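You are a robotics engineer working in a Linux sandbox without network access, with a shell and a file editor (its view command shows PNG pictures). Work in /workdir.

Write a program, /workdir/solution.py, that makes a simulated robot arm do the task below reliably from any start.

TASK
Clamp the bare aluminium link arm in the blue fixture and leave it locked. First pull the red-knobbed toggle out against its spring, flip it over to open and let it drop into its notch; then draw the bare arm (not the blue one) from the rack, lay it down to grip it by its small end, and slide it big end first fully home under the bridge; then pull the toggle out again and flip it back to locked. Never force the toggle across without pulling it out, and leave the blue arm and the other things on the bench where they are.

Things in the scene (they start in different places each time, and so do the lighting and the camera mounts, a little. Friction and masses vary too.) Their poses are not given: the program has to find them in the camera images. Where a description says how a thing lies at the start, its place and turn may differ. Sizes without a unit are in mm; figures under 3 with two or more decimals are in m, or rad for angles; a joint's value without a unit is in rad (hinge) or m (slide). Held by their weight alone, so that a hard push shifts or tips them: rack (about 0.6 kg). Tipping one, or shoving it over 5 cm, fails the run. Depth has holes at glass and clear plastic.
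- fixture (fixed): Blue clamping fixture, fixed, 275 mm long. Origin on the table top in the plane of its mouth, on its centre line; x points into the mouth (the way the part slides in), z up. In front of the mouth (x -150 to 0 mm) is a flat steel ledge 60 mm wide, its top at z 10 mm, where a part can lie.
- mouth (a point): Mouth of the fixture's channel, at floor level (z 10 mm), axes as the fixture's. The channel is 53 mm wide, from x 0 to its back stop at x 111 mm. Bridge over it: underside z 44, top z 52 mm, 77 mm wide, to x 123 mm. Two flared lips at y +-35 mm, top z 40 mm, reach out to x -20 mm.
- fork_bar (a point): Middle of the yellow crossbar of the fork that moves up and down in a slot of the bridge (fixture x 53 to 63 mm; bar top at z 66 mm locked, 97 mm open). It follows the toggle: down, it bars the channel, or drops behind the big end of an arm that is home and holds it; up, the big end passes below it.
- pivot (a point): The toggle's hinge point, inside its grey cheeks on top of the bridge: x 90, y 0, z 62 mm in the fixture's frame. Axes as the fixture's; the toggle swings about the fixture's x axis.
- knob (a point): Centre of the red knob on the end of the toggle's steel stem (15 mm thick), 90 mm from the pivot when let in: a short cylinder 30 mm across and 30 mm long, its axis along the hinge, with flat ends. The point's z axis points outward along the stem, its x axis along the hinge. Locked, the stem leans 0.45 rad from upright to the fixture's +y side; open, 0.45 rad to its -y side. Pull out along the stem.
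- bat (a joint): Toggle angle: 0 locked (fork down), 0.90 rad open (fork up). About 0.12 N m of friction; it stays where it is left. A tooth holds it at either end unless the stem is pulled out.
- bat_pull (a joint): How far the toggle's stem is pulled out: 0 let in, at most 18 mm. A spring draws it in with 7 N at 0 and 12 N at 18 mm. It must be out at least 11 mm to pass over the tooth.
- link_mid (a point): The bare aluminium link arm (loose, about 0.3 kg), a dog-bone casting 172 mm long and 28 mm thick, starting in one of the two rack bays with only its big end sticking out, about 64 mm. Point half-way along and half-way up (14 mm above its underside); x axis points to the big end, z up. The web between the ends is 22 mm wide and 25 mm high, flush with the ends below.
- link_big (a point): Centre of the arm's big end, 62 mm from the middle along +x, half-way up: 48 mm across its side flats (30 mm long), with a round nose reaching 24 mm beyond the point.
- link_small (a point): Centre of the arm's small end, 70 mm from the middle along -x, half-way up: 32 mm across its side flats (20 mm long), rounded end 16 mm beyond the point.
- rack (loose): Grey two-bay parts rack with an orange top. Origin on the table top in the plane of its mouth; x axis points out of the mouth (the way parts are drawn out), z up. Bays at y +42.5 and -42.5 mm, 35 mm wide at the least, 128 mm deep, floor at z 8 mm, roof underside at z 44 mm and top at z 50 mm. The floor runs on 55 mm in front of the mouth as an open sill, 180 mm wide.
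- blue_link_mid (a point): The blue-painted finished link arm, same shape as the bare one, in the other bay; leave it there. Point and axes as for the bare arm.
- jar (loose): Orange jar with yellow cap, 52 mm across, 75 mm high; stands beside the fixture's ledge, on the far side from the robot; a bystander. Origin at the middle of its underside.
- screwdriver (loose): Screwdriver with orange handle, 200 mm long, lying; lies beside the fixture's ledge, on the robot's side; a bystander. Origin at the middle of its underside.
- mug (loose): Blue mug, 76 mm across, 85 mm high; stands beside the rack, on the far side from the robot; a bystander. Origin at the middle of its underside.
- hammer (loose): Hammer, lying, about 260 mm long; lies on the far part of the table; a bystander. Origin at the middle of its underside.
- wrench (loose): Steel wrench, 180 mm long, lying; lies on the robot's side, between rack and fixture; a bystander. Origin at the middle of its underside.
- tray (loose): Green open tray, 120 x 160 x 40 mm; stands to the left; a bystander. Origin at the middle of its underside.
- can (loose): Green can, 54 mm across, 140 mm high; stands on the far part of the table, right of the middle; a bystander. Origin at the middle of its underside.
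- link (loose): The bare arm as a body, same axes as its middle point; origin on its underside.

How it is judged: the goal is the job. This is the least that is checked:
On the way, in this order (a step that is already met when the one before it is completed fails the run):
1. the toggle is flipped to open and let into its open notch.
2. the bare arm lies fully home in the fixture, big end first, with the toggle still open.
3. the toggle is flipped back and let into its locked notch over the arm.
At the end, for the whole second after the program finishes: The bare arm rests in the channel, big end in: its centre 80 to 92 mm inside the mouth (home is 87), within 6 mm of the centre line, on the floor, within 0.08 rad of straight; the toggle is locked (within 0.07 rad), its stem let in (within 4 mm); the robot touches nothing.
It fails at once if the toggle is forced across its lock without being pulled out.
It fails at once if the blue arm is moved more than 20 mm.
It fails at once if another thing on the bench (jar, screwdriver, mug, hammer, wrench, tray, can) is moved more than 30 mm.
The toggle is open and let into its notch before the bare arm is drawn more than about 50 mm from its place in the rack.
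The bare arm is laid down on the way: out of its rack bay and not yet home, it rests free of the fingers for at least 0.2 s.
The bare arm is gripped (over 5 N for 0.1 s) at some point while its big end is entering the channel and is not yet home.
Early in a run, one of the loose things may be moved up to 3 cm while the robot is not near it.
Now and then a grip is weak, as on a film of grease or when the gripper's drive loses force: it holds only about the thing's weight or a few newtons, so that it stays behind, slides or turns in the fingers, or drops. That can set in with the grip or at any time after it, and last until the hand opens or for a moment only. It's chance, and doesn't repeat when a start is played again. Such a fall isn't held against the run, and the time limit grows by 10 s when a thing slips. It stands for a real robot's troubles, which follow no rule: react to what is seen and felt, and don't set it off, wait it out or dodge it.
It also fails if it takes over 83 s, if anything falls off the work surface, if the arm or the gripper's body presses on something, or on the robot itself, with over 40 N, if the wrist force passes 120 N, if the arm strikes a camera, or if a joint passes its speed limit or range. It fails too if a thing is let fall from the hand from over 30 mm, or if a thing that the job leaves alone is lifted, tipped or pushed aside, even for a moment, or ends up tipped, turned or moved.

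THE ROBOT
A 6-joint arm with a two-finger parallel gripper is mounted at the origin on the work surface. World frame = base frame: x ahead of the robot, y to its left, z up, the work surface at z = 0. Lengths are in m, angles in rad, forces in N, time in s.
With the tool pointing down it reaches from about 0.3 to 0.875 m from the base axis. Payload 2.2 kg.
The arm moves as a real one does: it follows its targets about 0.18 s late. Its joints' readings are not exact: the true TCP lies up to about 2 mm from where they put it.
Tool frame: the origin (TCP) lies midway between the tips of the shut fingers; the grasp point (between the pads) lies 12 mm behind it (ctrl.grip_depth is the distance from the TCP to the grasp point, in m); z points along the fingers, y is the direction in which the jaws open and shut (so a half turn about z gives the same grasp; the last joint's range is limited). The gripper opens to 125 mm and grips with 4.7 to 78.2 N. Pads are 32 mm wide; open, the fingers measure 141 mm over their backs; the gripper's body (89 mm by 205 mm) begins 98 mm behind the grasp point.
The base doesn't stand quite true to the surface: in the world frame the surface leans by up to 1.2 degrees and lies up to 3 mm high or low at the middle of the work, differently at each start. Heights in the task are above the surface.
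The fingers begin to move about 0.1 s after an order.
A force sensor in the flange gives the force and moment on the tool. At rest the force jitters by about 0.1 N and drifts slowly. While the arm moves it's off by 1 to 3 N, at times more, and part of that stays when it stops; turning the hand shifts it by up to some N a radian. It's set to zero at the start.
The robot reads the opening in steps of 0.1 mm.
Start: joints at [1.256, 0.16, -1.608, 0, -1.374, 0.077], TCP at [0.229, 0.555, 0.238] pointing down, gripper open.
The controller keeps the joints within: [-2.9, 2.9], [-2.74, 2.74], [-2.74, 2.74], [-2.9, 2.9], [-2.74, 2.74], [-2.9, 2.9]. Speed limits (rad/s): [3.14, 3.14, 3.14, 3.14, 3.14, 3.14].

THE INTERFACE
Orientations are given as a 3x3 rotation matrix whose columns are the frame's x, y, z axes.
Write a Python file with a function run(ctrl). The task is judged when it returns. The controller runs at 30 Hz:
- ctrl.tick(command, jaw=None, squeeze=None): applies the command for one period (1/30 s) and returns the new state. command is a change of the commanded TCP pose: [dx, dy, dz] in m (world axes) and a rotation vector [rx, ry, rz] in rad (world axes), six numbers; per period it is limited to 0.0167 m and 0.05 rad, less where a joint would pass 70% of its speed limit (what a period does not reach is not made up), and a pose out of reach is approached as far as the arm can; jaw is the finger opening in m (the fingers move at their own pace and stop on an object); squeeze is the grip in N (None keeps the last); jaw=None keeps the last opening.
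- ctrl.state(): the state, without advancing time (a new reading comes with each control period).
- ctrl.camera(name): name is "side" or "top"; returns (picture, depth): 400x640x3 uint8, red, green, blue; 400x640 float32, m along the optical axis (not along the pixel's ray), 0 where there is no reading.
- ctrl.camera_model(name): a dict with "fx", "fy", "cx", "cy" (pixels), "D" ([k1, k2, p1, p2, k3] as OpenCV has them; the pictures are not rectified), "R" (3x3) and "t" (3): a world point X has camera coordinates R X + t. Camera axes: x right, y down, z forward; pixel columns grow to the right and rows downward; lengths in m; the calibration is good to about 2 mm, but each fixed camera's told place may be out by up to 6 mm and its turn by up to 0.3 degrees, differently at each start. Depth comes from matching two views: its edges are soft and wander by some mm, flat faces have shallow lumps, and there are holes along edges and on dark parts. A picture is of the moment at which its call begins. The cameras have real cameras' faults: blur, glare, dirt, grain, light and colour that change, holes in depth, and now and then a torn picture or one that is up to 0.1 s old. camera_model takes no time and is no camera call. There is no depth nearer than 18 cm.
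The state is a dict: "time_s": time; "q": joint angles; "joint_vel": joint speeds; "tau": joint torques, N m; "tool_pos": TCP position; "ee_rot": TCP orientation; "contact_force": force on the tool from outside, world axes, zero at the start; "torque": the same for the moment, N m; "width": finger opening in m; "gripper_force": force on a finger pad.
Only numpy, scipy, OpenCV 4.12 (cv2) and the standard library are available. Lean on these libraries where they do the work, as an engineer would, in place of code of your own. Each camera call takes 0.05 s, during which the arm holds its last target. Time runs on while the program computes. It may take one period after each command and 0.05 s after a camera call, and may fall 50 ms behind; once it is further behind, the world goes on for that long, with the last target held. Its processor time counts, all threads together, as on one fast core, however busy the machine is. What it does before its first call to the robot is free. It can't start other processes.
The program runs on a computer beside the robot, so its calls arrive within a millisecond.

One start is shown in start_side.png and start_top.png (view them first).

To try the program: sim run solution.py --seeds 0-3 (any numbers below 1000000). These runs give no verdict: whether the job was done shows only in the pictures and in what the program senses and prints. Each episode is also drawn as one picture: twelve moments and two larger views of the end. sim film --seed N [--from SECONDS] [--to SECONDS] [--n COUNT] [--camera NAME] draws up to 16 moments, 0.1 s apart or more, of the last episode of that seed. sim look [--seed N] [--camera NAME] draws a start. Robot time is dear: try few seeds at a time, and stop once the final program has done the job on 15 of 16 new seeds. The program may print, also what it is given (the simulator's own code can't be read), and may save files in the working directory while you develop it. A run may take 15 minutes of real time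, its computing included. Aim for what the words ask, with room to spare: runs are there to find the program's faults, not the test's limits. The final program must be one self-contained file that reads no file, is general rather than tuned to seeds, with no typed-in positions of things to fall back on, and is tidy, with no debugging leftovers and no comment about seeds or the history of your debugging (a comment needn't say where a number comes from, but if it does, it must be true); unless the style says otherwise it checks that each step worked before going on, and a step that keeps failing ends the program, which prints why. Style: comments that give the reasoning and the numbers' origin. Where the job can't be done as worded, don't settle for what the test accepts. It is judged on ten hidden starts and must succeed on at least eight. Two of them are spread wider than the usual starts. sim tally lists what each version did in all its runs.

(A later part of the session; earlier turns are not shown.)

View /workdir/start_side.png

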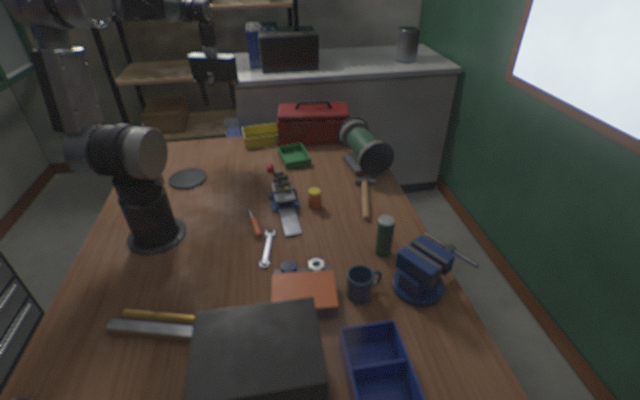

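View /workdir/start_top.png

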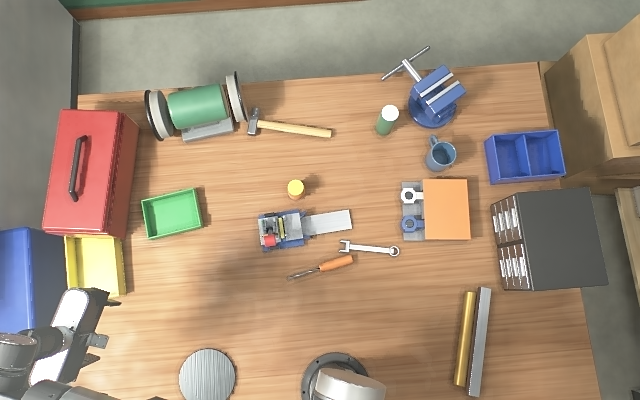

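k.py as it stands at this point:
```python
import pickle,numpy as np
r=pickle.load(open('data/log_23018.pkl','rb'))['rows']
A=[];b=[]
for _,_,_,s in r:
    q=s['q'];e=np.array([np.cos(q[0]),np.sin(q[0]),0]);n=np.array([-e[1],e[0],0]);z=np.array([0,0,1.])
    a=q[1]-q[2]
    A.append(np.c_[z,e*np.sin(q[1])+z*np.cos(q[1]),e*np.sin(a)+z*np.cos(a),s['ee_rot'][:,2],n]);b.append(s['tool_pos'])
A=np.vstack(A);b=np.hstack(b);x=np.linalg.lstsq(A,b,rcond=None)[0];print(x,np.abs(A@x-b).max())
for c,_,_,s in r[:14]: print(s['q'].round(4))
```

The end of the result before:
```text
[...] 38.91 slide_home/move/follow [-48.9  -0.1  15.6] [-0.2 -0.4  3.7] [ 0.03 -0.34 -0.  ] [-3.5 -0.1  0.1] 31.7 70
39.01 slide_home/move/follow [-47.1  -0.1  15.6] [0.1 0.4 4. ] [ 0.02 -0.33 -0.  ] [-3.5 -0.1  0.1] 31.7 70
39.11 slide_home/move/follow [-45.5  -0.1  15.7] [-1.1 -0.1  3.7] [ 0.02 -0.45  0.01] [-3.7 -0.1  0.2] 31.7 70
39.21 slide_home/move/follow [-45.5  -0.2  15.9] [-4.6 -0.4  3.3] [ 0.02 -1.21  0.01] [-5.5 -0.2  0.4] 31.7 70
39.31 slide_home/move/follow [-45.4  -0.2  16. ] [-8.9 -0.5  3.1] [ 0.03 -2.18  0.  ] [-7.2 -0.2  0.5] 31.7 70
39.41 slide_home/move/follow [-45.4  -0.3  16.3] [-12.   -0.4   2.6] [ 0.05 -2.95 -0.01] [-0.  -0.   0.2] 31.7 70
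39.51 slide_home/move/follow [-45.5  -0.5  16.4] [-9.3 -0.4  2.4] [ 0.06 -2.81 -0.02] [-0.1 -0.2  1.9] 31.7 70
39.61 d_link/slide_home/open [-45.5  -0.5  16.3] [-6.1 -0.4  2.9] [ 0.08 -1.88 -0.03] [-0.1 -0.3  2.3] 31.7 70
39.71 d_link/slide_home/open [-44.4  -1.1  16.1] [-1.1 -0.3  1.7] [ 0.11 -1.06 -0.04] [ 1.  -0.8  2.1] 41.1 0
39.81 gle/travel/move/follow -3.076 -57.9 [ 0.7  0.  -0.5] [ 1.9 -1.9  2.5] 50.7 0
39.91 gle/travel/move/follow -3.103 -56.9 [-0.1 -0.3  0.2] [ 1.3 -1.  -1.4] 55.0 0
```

```bash
cd /workdir; cat > k.py <<'E'
import pickle,numpy as np
from scipy.spatial.transform import Rotation as Ro
np.set_printoptions(suppress=True,linewidth=200)
r=pickle.load(open('data/log_23018.pkl','rb'))['rows']
A=[];b=[]
def chain(q):
    R=np.eye(3);o=[]
    for ax,a in zip('zyyzyz',q*[1,1,-1,1,-1,1]): R=R@Ro.from_euler(ax,a).as_matrix(); o.append(R)
    return o
for x in r[::3]:
    s=x['st'];c=chain(s['q'])
    A.append(np.c_[[0,0,1],c[0][:,:2],c[1][:,[0,2]],c[2][:,[0,2]],c[3][:,:2],c[4]]);b.append(s['tool_pos'])
A=np.vstack(A);b=np.hstack(b);x=np.linalg.lstsq(A,b,rcond=None)[0];print(x.round(4),np.abs(A@x-b).max())
for i in (10,400,500): print((chain(r[i]['st']['q'])[5].T@r[i]['st']['ee_rot']).round(4))
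for x in [x for x in r if 9.5<x['st']['time_s']<19 or 43.5<x['st']['time_s']<49.2][::5]:
    s=x['st'];print('%.2f'%s['time_s'],s['q'].round(3),s['joint_vel'].round(2),s['tau'].round(1),((x['p']-x['tg'])*1e3).round(1))
E
python3 k.py
```

```text
[ 0.3396  0.      0.0159 -0.      0.4041 -0.      0.5444 -0.     -0.0309  0.     -0.0309  0.3934] 8.881784197001252e-16
[[-1. -0.  0.]
 [ 0. -1. -0.]
 [ 0. -0.  1.]]
[[-1. -0.  0.]
 [ 0. -1.  0.]
 [-0.  0.  1.]]
[[-1. -0. -0.]
 [ 0. -1.  0.]
 [-0.  0.  1.]]
9.51 [ 0.194  0.325 -1.535  0.025 -1.268 -1.533] [-0.03 -0.21 -0.24  0.19  0.22  0.39] [ -4.5 -71.6  18.6  -0.3   1.1   0.2] [-10.5  -3.6  -2.1]
9.68 [ 0.188  0.265 -1.605  0.071 -1.206 -1.431] [-0.03 -0.47 -0.55  0.33  0.49  0.77] [ -3.1 -58.2  22.3  -0.5   1.2   0.2] [-17.5  -6.4  -1.4]
9.84 [ 0.186  0.179 -1.706  0.125 -1.115 -1.291] [ 0.01 -0.54 -0.64  0.31  0.6   0.89] [  3.9 -47.6  24.   -0.5   1.5   0.2] [-19.   -6.6  -0.2]
10.01 [ 0.193  0.087 -1.817  0.168 -1.009 -1.133] [ 0.09 -0.56 -0.68  0.22  0.66  1.  ] [  7.1 -41.7  24.7  -0.5   1.8   0.2] [-20.8  -6.5   0.4]
10.18 [ 0.216 -0.007 -1.932  0.192 -0.893 -0.953] [ 0.2  -0.57 -0.7   0.05  0.72  1.18] [  7.9 -35.4  25.1  -0.6   2.2   0.2] [-21.   -6.6   0.8]
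10.34 [ 0.26  -0.101 -2.05   0.182 -0.768 -0.733] [ 0.33 -0.56 -0.7  -0.23  0.77  1.5 ] [  8.8 -28.7  25.4  -2.3   2.6   0.2] [-20.8  -6.5   1. ]
10.51 [ 0.329 -0.19  -2.166  0.105 -0.64  -0.441] [ 0.48 -0.49 -0.69 -0.71  0.74  1.98] [  7.1 -18.2  27.1  -2.8   2.8   0.2] [-21.9  -6.4   1. ]
10.68 [ 0.411 -0.258 -2.269 -0.049 -0.533 -0.092] [ 0.47 -0.33 -0.54 -1.11  0.53  2.16] [  2.8 -12.   28.7  -3.    3.    0.2] [-24.6  -6.3   0.4]
10.84 [ 0.484 -0.3   -2.348 -0.255 -0.463  0.271] [ 0.4  -0.19 -0.42 -1.32  0.31  2.17] [  2.2 -12.2  27.9  -2.8   2.9   0.2] [-26.8  -6.9   0.4]
11.01 [ 0.536 -0.321 -2.401 -0.431 -0.431  0.552] [ 0.17 -0.06 -0.17 -0.61  0.09  0.97] [ -4.5 -10.6  32.   -1.3   2.7   0.1] [-18.6  -3.7   0.1]
11.18 [ 0.548 -0.325 -2.413 -0.484 -0.421  0.636] [ 0.02  0.   -0.04 -0.15  0.06  0.22] [ 2.3 -4.2 26.2 -2.3  2.8  0.1] [-14.2  -3.1   3.8]
11.34 [ 0.55  -0.318 -2.418 -0.501 -0.41   0.658] [ 0.    0.05 -0.03 -0.05  0.04  0.07] [ 4.1 -9.3 26.3 -2.4  2.7  0.1] [-13.1  -4.3   3.7]
11.51 [ 0.55  -0.314 -2.42  -0.506 -0.406  0.663] [ 0.01  0.01  0.   -0.01  0.02  0.01] [ 4.  -9.2 26.1 -2.5  2.7  0.1] [-12.8  -3.7   0.1]
11.68 [ 0.551 -0.313 -2.42  -0.507 -0.405  0.664] [ 0.  0.  0. -0.  0.  0.] [ 4.  -8.3 25.6 -2.5  2.7  0.1] [-12.1  -4.   -0.2]
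11.84 [ 0.551 -0.313 -2.42  -0.507 -0.404  0.664] [ 0.  0. -0. -0.  0.  0.] [ 4.  -8.1 25.2 -2.5  2.7  0.1] [-11.7  -4.   -0.3]
12.01 [ 0.551 -0.312 -2.42  -0.507 -0.404  0.664] [ 0.  0. -0.  0.  0.  0.] [ 4.  -8.  25.9 -2.5  2.7  0.1] [-11.6  -3.9  -0.4]
12.18 [ 0.551 -0.312 -2.42  -0.507 -0.404  0.665] [-0.    0.    0.   -0.01 -0.    0.02] [ 4.7 -8.4 25.5 -2.6  2.7  0.2] [-0.2 -0.1  0. ]
12.34 [ 0.56  -0.313 -2.428 -0.55  -0.401  0.731] [ 0.13 -0.03 -0.13 -0.61  0.03  0.91] [  9.2 -19.   22.2  -3.6   2.6   0.3] [-6.  -2.4 -0.1]
12.51 [ 0.589 -0.319 -2.455 -0.68  -0.398  0.923] [ 0.18 -0.02 -0.15 -0.76  0.    1.1 ] [  1.3 -14.4  27.3  -1.8   2.2   0.1] [-6.  -1.8 -1. ]
12.68 [ 0.606 -0.321 -2.469 -0.751 -0.397  1.03 ] [ 0.04 -0.   -0.03 -0.17  0.    0.27] [  1.5 -15.4  26.9  -2.    1.7   0.1] [-0.4  0.2 -1.4]
12.84 [ 0.607 -0.321 -2.47  -0.767 -0.397  1.054] [-0.    0.03  0.01 -0.11  0.03  0.12] [-6.   6.  28.3 -2.8  2.5  0.2] [0.6 4.  4.4]
13.01 [ 0.598 -0.29  -2.466 -0.804 -0.373  1.088] [-0.11  0.29  0.05 -0.32  0.2   0.28] [-5.8 -2.4 33.4 -2.7  2.2  0.2] [ 1.2 10.7 11.1]
13.18 [ 0.578 -0.238 -2.455 -0.868 -0.336  1.144] [-0.12  0.32  0.07 -0.43  0.23  0.38] [-4.7 -9.6 31.6 -2.5  1.9  0.2] [ 0.4 11.9 11.1]
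13.34 [ 0.559 -0.19  -2.445 -0.937 -0.302  1.204] [-0.09  0.21  0.04 -0.3   0.13  0.26] [ -0.9 -27.1  30.1  -1.5   1.5   0.1] [0.1 6.1 3.9]
13.51 [ 0.553 -0.175 -2.441 -0.962 -0.291  1.227] [-0.01  0.01  0.02 -0.05  0.03  0.05] [ -3.6 -17.4  30.6  -1.8   1.6   0.1] [ 0.2  2.  -1.4]
13.68 [ 0.551 -0.175 -2.44  -0.965 -0.291  1.231] [-0.01 -0.    0.    0.01  0.    0.02] [ -3.6 -15.4  31.2  -2.1   2.5  -0. ] [ 0.1  0.5 -0.1]
13.84 [ 0.55  -0.175 -2.44  -0.965 -0.29   1.23 ] [-0. -0. -0.  0.  0. -0.] [ -3.8 -17.6  30.7  -1.5   2.6  -0.4] [-0.2  0.4 -0.1]
14.01 [ 0.55  -0.175 -2.44  -0.965 -0.289  1.23 ] [-0. -0. -0.  0. -0. -0.] [ -4.1 -18.3  30.6  -1.3   2.6  -0.4] [-0.2  0.2 -0.3]
14.18 [ 0.549 -0.178 -2.44  -0.952 -0.289  1.217] [ 0.02 -0.07  0.    0.2  -0.05 -0.18] [  8.3 -33.2  30.2  -0.9   0.2  -0.4] [-0.2 -2.3 -6.2]
14.34 [ 0.558 -0.198 -2.441 -0.911 -0.305  1.18 ] [ 0.06 -0.13 -0.    0.26 -0.12 -0.24] [  4.  -26.   30.6  -1.7   0.3  -0.4] [-0.2 -3.  -7.8]
14.51 [ 0.565 -0.215 -2.442 -0.878 -0.321  1.15 ] [ 0.02 -0.06  0.    0.11 -0.05 -0.11] [  2.8 -22.1  32.   -2.2   0.6  -0.4] [-0.1 -0.9 -3.4]
14.68 [ 0.568 -0.223 -2.442 -0.863 -0.328  1.135] [ 0.02 -0.04 -0.    0.08 -0.04 -0.08] [  3.8 -26.1  33.5  -2.1   0.5  -0.5] [-0.  -0.7 -3.1]
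14.84 [ 0.571 -0.23  -2.442 -0.849 -0.334  1.122] [ 0.01 -0.03 -0.01  0.1  -0.04 -0.06] [  3.8 -25.9  33.5  -2.2   0.4  -0.5] [ 0.  -0.7 -3.1]
15.01 [ 0.571 -0.231 -2.442 -0.844 -0.335  1.119] [ 0.    0.01  0.   -0.05  0.    0.05] [ -0.3 -20.1  32.3  -3.6   1.2  -0.1] [-0.1  1.4  0.8]
15.18 [ 0.57  -0.226 -2.441 -0.858 -0.332  1.131] [-0.01  0.03  0.   -0.06  0.02  0.05] [ -3.  -18.8  33.5  -3.    2.   -0.2] [0.1 1.6 1.1]
15.34 [ 0.57  -0.223 -2.44  -0.857 -0.332  1.128] [-0.01  0.02  0.04  0.14 -0.01 -0.15] [ -1.6 -14.8  37.4  -1.    1.   -0.6] [ 0.1  1.8 -0.3]
15.51 [ 0.57  -0.214 -2.419 -0.788 -0.346  1.061] [ 0.01  0.1   0.24  0.74 -0.19 -0.71] [  3.5 -10.9  41.8  -0.9  -0.1  -0.6] [-0.   4.4 -1.9]
15.68 [ 0.571 -0.186 -2.354 -0.62  -0.402  0.898] [-0.02  0.24  0.54  1.17 -0.49 -1.16] [-10.  -11.   42.7  -2.3  -0.1  -0.6] [ 0.1  7.7 -3.2]
15.84 [ 0.559 -0.134 -2.248 -0.429 -0.498  0.706] [-0.11  0.37  0.69  1.04 -0.65 -1.07] [ -9.8 -17.1  39.9  -3.7   0.3  -0.6] [ 0.6  9.5 -3.3]
16.01 [ 0.536 -0.065 -2.129 -0.283 -0.61   0.553] [-0.15  0.44  0.72  0.72 -0.69 -0.77] [ -7.7 -23.3  38.6  -3.7   0.6  -0.5] [ 1.2 10.1 -3. ]
16.18 [ 0.511  0.013 -2.009 -0.184 -0.726  0.445] [-0.15  0.49  0.73  0.49 -0.7  -0.54] [ -6.3 -28.5  38.7  -3.3   0.4  -0.5] [ 1.6 10.3 -2.6]
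16.34 [ 0.488  0.097 -1.887 -0.115 -0.843  0.37 ] [-0.14  0.52  0.73  0.34 -0.7  -0.38] [ -5.7 -33.7  39.1  -3.    0.2  -0.5] [ 1.9 10.4 -2.4]
16.51 [ 0.466  0.187 -1.764 -0.066 -0.96   0.316] [-0.12  0.56  0.75  0.25 -0.71 -0.28] [ -5.5 -39.   39.5  -2.9  -0.1  -0.5] [ 2.1 10.5 -2.2]
16.68 [ 0.447  0.282 -1.637 -0.03  -1.078  0.277] [-0.11  0.58  0.77  0.19 -0.71 -0.2 ] [ -5.5 -44.3  39.9  -2.8  -0.2  -0.5] [ 2.4 10.7 -2.1]
16.84 [ 0.431  0.381 -1.507 -0.002 -1.197  0.247] [-0.1   0.61  0.8   0.15 -0.72 -0.15] [ -5.6 -49.5  40.3  -2.7  -0.3  -0.5] [ 2.5 10.8 -2. ]
17.01 [ 0.416  0.484 -1.372  0.02  -1.316  0.226] [-0.08  0.6   0.79  0.12 -0.69 -0.11] [ -5.4 -57.2  37.1  -2.7   0.1  -0.5] [ 2.7 10.1 -1.5]
17.18 [ 0.405  0.576 -1.256  0.037 -1.416  0.212] [-0.05  0.46  0.57  0.08 -0.49 -0.06] [ -4.8 -74.7  35.7  -2.9   0.2  -0.5] [ 2.7  8.1 -3.8]
17.34 [ 0.399  0.629 -1.187  0.045 -1.475  0.206] [-0.02  0.19  0.25  0.03 -0.21 -0.02] [ -5.2 -77.2  35.   -3.    0.3  -0.5] [ 2.7  5.9 -6.5]
17.51 [ 0.398  0.646 -1.165  0.048 -1.493  0.204] [-0.    0.03  0.05  0.   -0.04 -0.01] [ -6.  -69.4  38.   -2.8   0.1  -0.5] [ 2.7  4.6 -7.1]
17.68 [ 0.398  0.648 -1.161  0.048 -1.497  0.204] [ 0.    0.    0.01  0.   -0.01 -0.  ] [ -6.2 -65.2  39.   -2.6  -0.1  -0.5] [ 2.8  4.2 -6.4]
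17.84 [ 0.398  0.648 -1.161  0.048 -1.497  0.204] [-0. -0. -0.  0. -0.  0.] [ -5.9 -66.4  36.6  -2.6   0.2  -0.5] [ 2.8  3.4 -4.8]
18.01 [ 0.398  0.647 -1.164  0.048 -1.494  0.204] [ 0.   -0.   -0.06  0.01  0.05 -0.  ] [ -4.  -73.8  29.3  -2.7   1.5  -0.5] [ 2.8  1.2 -0.2]
18.18 [ 0.398  0.645 -1.177  0.049 -1.485  0.204] [ 0.   -0.02 -0.07  0.    0.06  0.  ] [ -1.8 -73.2  30.3  -2.9   1.4  -0.4] [ 2.6  1.2 -0.2]
18.34 [ 0.398  0.64  -1.185  0.049 -1.477  0.204] [-0.   -0.03 -0.04  0.    0.04 -0.01] [ -0.2 -62.6  25.1  -2.8   1.9  -0.3] [2.6 0.6 0.9]
18.51 [ 0.398  0.642 -1.184  0.047 -1.472  0.2  ] [-0.01  0.04 -0.   -0.03 -0.04 -0.04] [  3.3 -59.8  30.7  -1.3  -1.    0.1] [-0.9 -1.6 -0.6]
18.68 [ 0.398  0.643 -1.184  0.047 -1.476  0.202] [-0.01 -0.    0.02  0.01 -0.01  0.01] [  2.9 -65.7  32.6  -0.9  -1.3   0.1] [-0.6 -0.5 -2.4]
18.84 [ 0.398  0.643 -1.18   0.048 -1.484  0.203] [ 0.01 -0.01  0.09  0.01 -0.14  0.01] [  0.7 -74.6  40.   -1.   -1.7   0.1] [ -0.4   3.4 -19.5]
43.51 [ 0.396  0.632 -1.185  0.046 -1.479  0.204] [ 0.    0.02 -0.12  0.    0.13 -0.  ] [  3.3 -59.3  27.8  -0.8  -0.1  -0.1] [ 0.  -1.5  9.9]
43.67 [ 0.396  0.634 -1.195  0.046 -1.468  0.204] [ 0.   -0.01 -0.   -0.    0.03 -0.  ] [  3.4 -60.3  27.1  -0.9   0.   -0.1] [-0.1  0.5  0.8]
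43.84 [ 0.397  0.633 -1.194  0.048 -1.466  0.205] [ 0.01  0.    0.    0.    0.01 -0.02] [  0.1 -60.3  24.4  -2.4  -0.   -0.2] [ 1.  -0.4  0.8]
44.01 [ 0.398  0.633 -1.194  0.047 -1.465  0.205] [ 0.01  0.    0.   -0.01 -0.    0.01] [  1.7 -56.3  24.7  -2.3  -0.1  -0.1] [ 0.1 -0.5  0.8]
44.17 [ 0.398  0.634 -1.194  0.046 -1.466  0.206] [ 0.  0.  0. -0.  0. -0.] [  2.7 -56.1  24.2  -2.4  -0.1  -0.1] [ 0.2 -0.5  0.8]
44.34 [ 0.398  0.634 -1.194  0.046 -1.466  0.206] [ 0.    0.01  0.02 -0.   -0.02 -0.  ] [  1.6 -53.7  33.5  -2.4  -1.4  -0.1] [ 0.1  1.8 -4. ]
44.51 [ 0.398  0.64  -1.184  0.046 -1.475  0.206] [ 0.    0.04  0.1  -0.01 -0.08 -0.  ] [ -1.7 -67.6  39.7  -2.7  -2.3  -0.2] [  0.1   5.  -10.5]
44.67 [ 0.398  0.642 -1.165  0.045 -1.49   0.206] [-0.    0.01  0.08 -0.   -0.05  0.  ] [ -4.9 -64.9  35.8  -2.1  -1.9  -0.3] [ 0.2  2.7 -5.8]
44.84 [ 0.397  0.644 -1.158  0.045 -1.495  0.206] [-0.    0.    0.04  0.   -0.03 -0.  ] [ -4.2 -67.4  39.4  -1.9  -2.2  -0.4] [ 0.2  1.9 -4. ]
45.01 [ 0.397  0.644 -1.151  0.045 -1.501  0.205] [-0.01  0.01  0.04  0.   -0.03 -0.  ] [ -4.5 -67.5  39.6  -1.7  -2.2  -0.4] [ 0.2  1.6 -3.3]
45.17 [ 0.396  0.646 -1.145  0.046 -1.506  0.205] [-0.    0.02  0.02  0.01 -0.01 -0.02] [ -4.8 -70.6  41.9  -1.7  -2.2  -0.4] [ 0.1  1.7 -3.2]
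45.34 [ 0.396  0.647 -1.143  0.046 -1.507  0.205] [ 0.  0.  0. -0. -0.  0.] [ -4.  -77.9  34.9  -1.8  -1.4  -0.3] [ 0.  -0.5  1.1]
45.51 [ 0.396  0.645 -1.147  0.046 -1.503  0.205] [ 0.   -0.02 -0.03 -0.    0.03 -0.  ] [ -3.1 -76.9  32.4  -1.9  -0.5  -0.3] [ 0.1 -1.   2.2]
45.67 [ 0.396  0.641 -1.154  0.046 -1.497  0.205] [ 0.   -0.04 -0.07  0.    0.06  0.  ] [ -0.4 -83.3  30.3  -2.4  -0.3  -0.2] [ 0.  -1.3  0.8]
45.84 [ 0.397  0.621 -1.183  0.045 -1.474  0.207] [ 0.03 -0.23 -0.31 -0.04  0.26  0.03] [  4.5 -92.   26.8  -3.7   0.2  -0. ] [-0.2 -3.3 -1.7]
46.01 [ 0.404  0.561 -1.262  0.035 -1.408  0.214] [ 0.06 -0.48 -0.62 -0.08  0.53  0.06] [  4.  -87.2  27.2  -3.7   0.4  -0. ] [-0.2 -6.4 -2.9]
46.17 [ 0.415  0.467 -1.382  0.018 -1.305  0.229] [ 0.08 -0.61 -0.78 -0.12  0.68  0.11] [  3.5 -72.7  29.9  -3.5   0.5  -0. ] [-0.2 -8.4 -1.7]
46.34 [ 0.43   0.364 -1.515 -0.005 -1.189  0.251] [ 0.1  -0.6  -0.79 -0.15  0.69  0.16] [  3.4 -64.1  31.6  -3.6   0.6  -0. ] [-0.3 -8.9  0.2]
46.51 [ 0.447  0.266 -1.645 -0.034 -1.071  0.281] [ 0.11 -0.58 -0.77 -0.2   0.71  0.21] [  3.6 -59.8  32.4  -3.8   0.8  -0. ] [-0.4 -8.9  0.9]
46.67 [ 0.467  0.171 -1.772 -0.071 -0.954  0.322] [ 0.12 -0.55 -0.75 -0.26  0.7   0.29] [  3.8 -55.3  32.9  -4.    1.   -0. ] [-0.6 -8.7  1.6]
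46.84 [ 0.488  0.082 -1.896 -0.121 -0.837  0.378] [ 0.14 -0.52 -0.74 -0.35  0.7   0.39] [  3.7 -50.8  33.2  -4.4   1.3   0. ] [-0.9 -8.5  2.3]
47.01 [ 0.512 -0.001 -2.018 -0.192 -0.72   0.456] [ 0.15 -0.48 -0.73 -0.5   0.7   0.56] [  3.2 -46.2  33.3  -4.9   1.6   0. ] [-1.2 -8.2  3. ]
47.17 [ 0.538 -0.078 -2.14  -0.295 -0.604  0.569] [ 0.15 -0.44 -0.73 -0.76  0.69  0.82] [  1.7 -41.5  33.4  -5.7   1.8   0. ] [-1.6 -8.   3.7]
47.34 [ 0.561 -0.146 -2.26  -0.452 -0.492  0.734] [ 0.12 -0.37 -0.7  -1.12  0.64  1.15] [ -1.6 -34.5  35.8  -6.1   1.5   0. ] [-2.1 -7.1  4.1]
47.51 [ 0.573 -0.196 -2.363 -0.649 -0.401  0.931] [ 0.02 -0.22 -0.5  -1.15  0.43  1.12] [ -1.2 -29.1  39.7  -4.6   1.   -0.1] [-2.5 -4.4  3.6]
47.67 [ 0.573 -0.221 -2.421 -0.798 -0.353  1.075] [-0.01 -0.08 -0.2  -0.59  0.15  0.56] [ -2.3 -30.4  38.4  -3.    1.3  -0.1] [-2.6 -1.1  2.5]
47.84 [ 0.572 -0.226 -2.431 -0.821 -0.345  1.098] [ 0.   -0.    0.03  0.18 -0.02 -0.12] [ -1.6 -31.2  41.7  -2.8  -0.1  -0.5] [-0.2  2.   1. ]
48.01 [ 0.572 -0.223 -2.427 -0.816 -0.347  1.096] [ 0.    0.04  0.02 -0.09 -0.    0.09] [ -6.9 -17.3  39.3  -4.5   2.2  -0.1] [-1.1  3.7  6. ]
48.17 [ 0.568 -0.208 -2.427 -0.843 -0.336  1.12 ] [-0.04  0.13  0.01 -0.21  0.1   0.18] [ -6.  -18.1  40.4  -4.2   2.8  -0.1] [-1.8  3.8  7.7]
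48.34 [ 0.561 -0.187 -2.425 -0.879 -0.32   1.151] [-0.04  0.11  0.   -0.21  0.09  0.19] [ -3.6 -22.   39.5  -3.7   3.4  -0.2] [-2.4  2.6  5.7]
48.51 [ 0.557 -0.175 -2.425 -0.902 -0.31   1.171] [-0.01  0.03 -0.   -0.06  0.02  0.05] [ -1.7 -23.1  38.6  -3.3   4.   -0.2] [-2.3  0.5  1.3]
48.67 [ 0.556 -0.174 -2.424 -0.907 -0.304  1.174] [ 0.04 -0.01  0.06 -0.02  0.05  0.02] [ -0.3 -18.9  38.   -2.7   3.1   0. ] [-2.3  0.   0.4]
48.84 [ 0.557 -0.174 -2.42  -0.91  -0.298  1.174] [ 0.01  0.01 -0.03  0.01 -0.03  0.01] [  0.6 -13.4  24.4  -1.    0.4   0.2] [ 3.8 -5.1  6.8]
49.01 [ 0.558 -0.176 -2.422 -0.9   -0.304  1.167] [ 0.03 -0.1  -0.07  0.24 -0.14 -0.2 ] [  9.1 -45.3  21.4   0.2  -0.1  -0.2] [  2.2 -11.5  -4.4]
49.17 [ 0.58  -0.235 -2.438 -0.819 -0.351  1.097] [ 0.19 -0.55 -0.1   0.6  -0.38 -0.51] [  5.3 -26.   25.5  -1.2   0.6  -0.2] [ -1.5 -18.4 -21. ]
```

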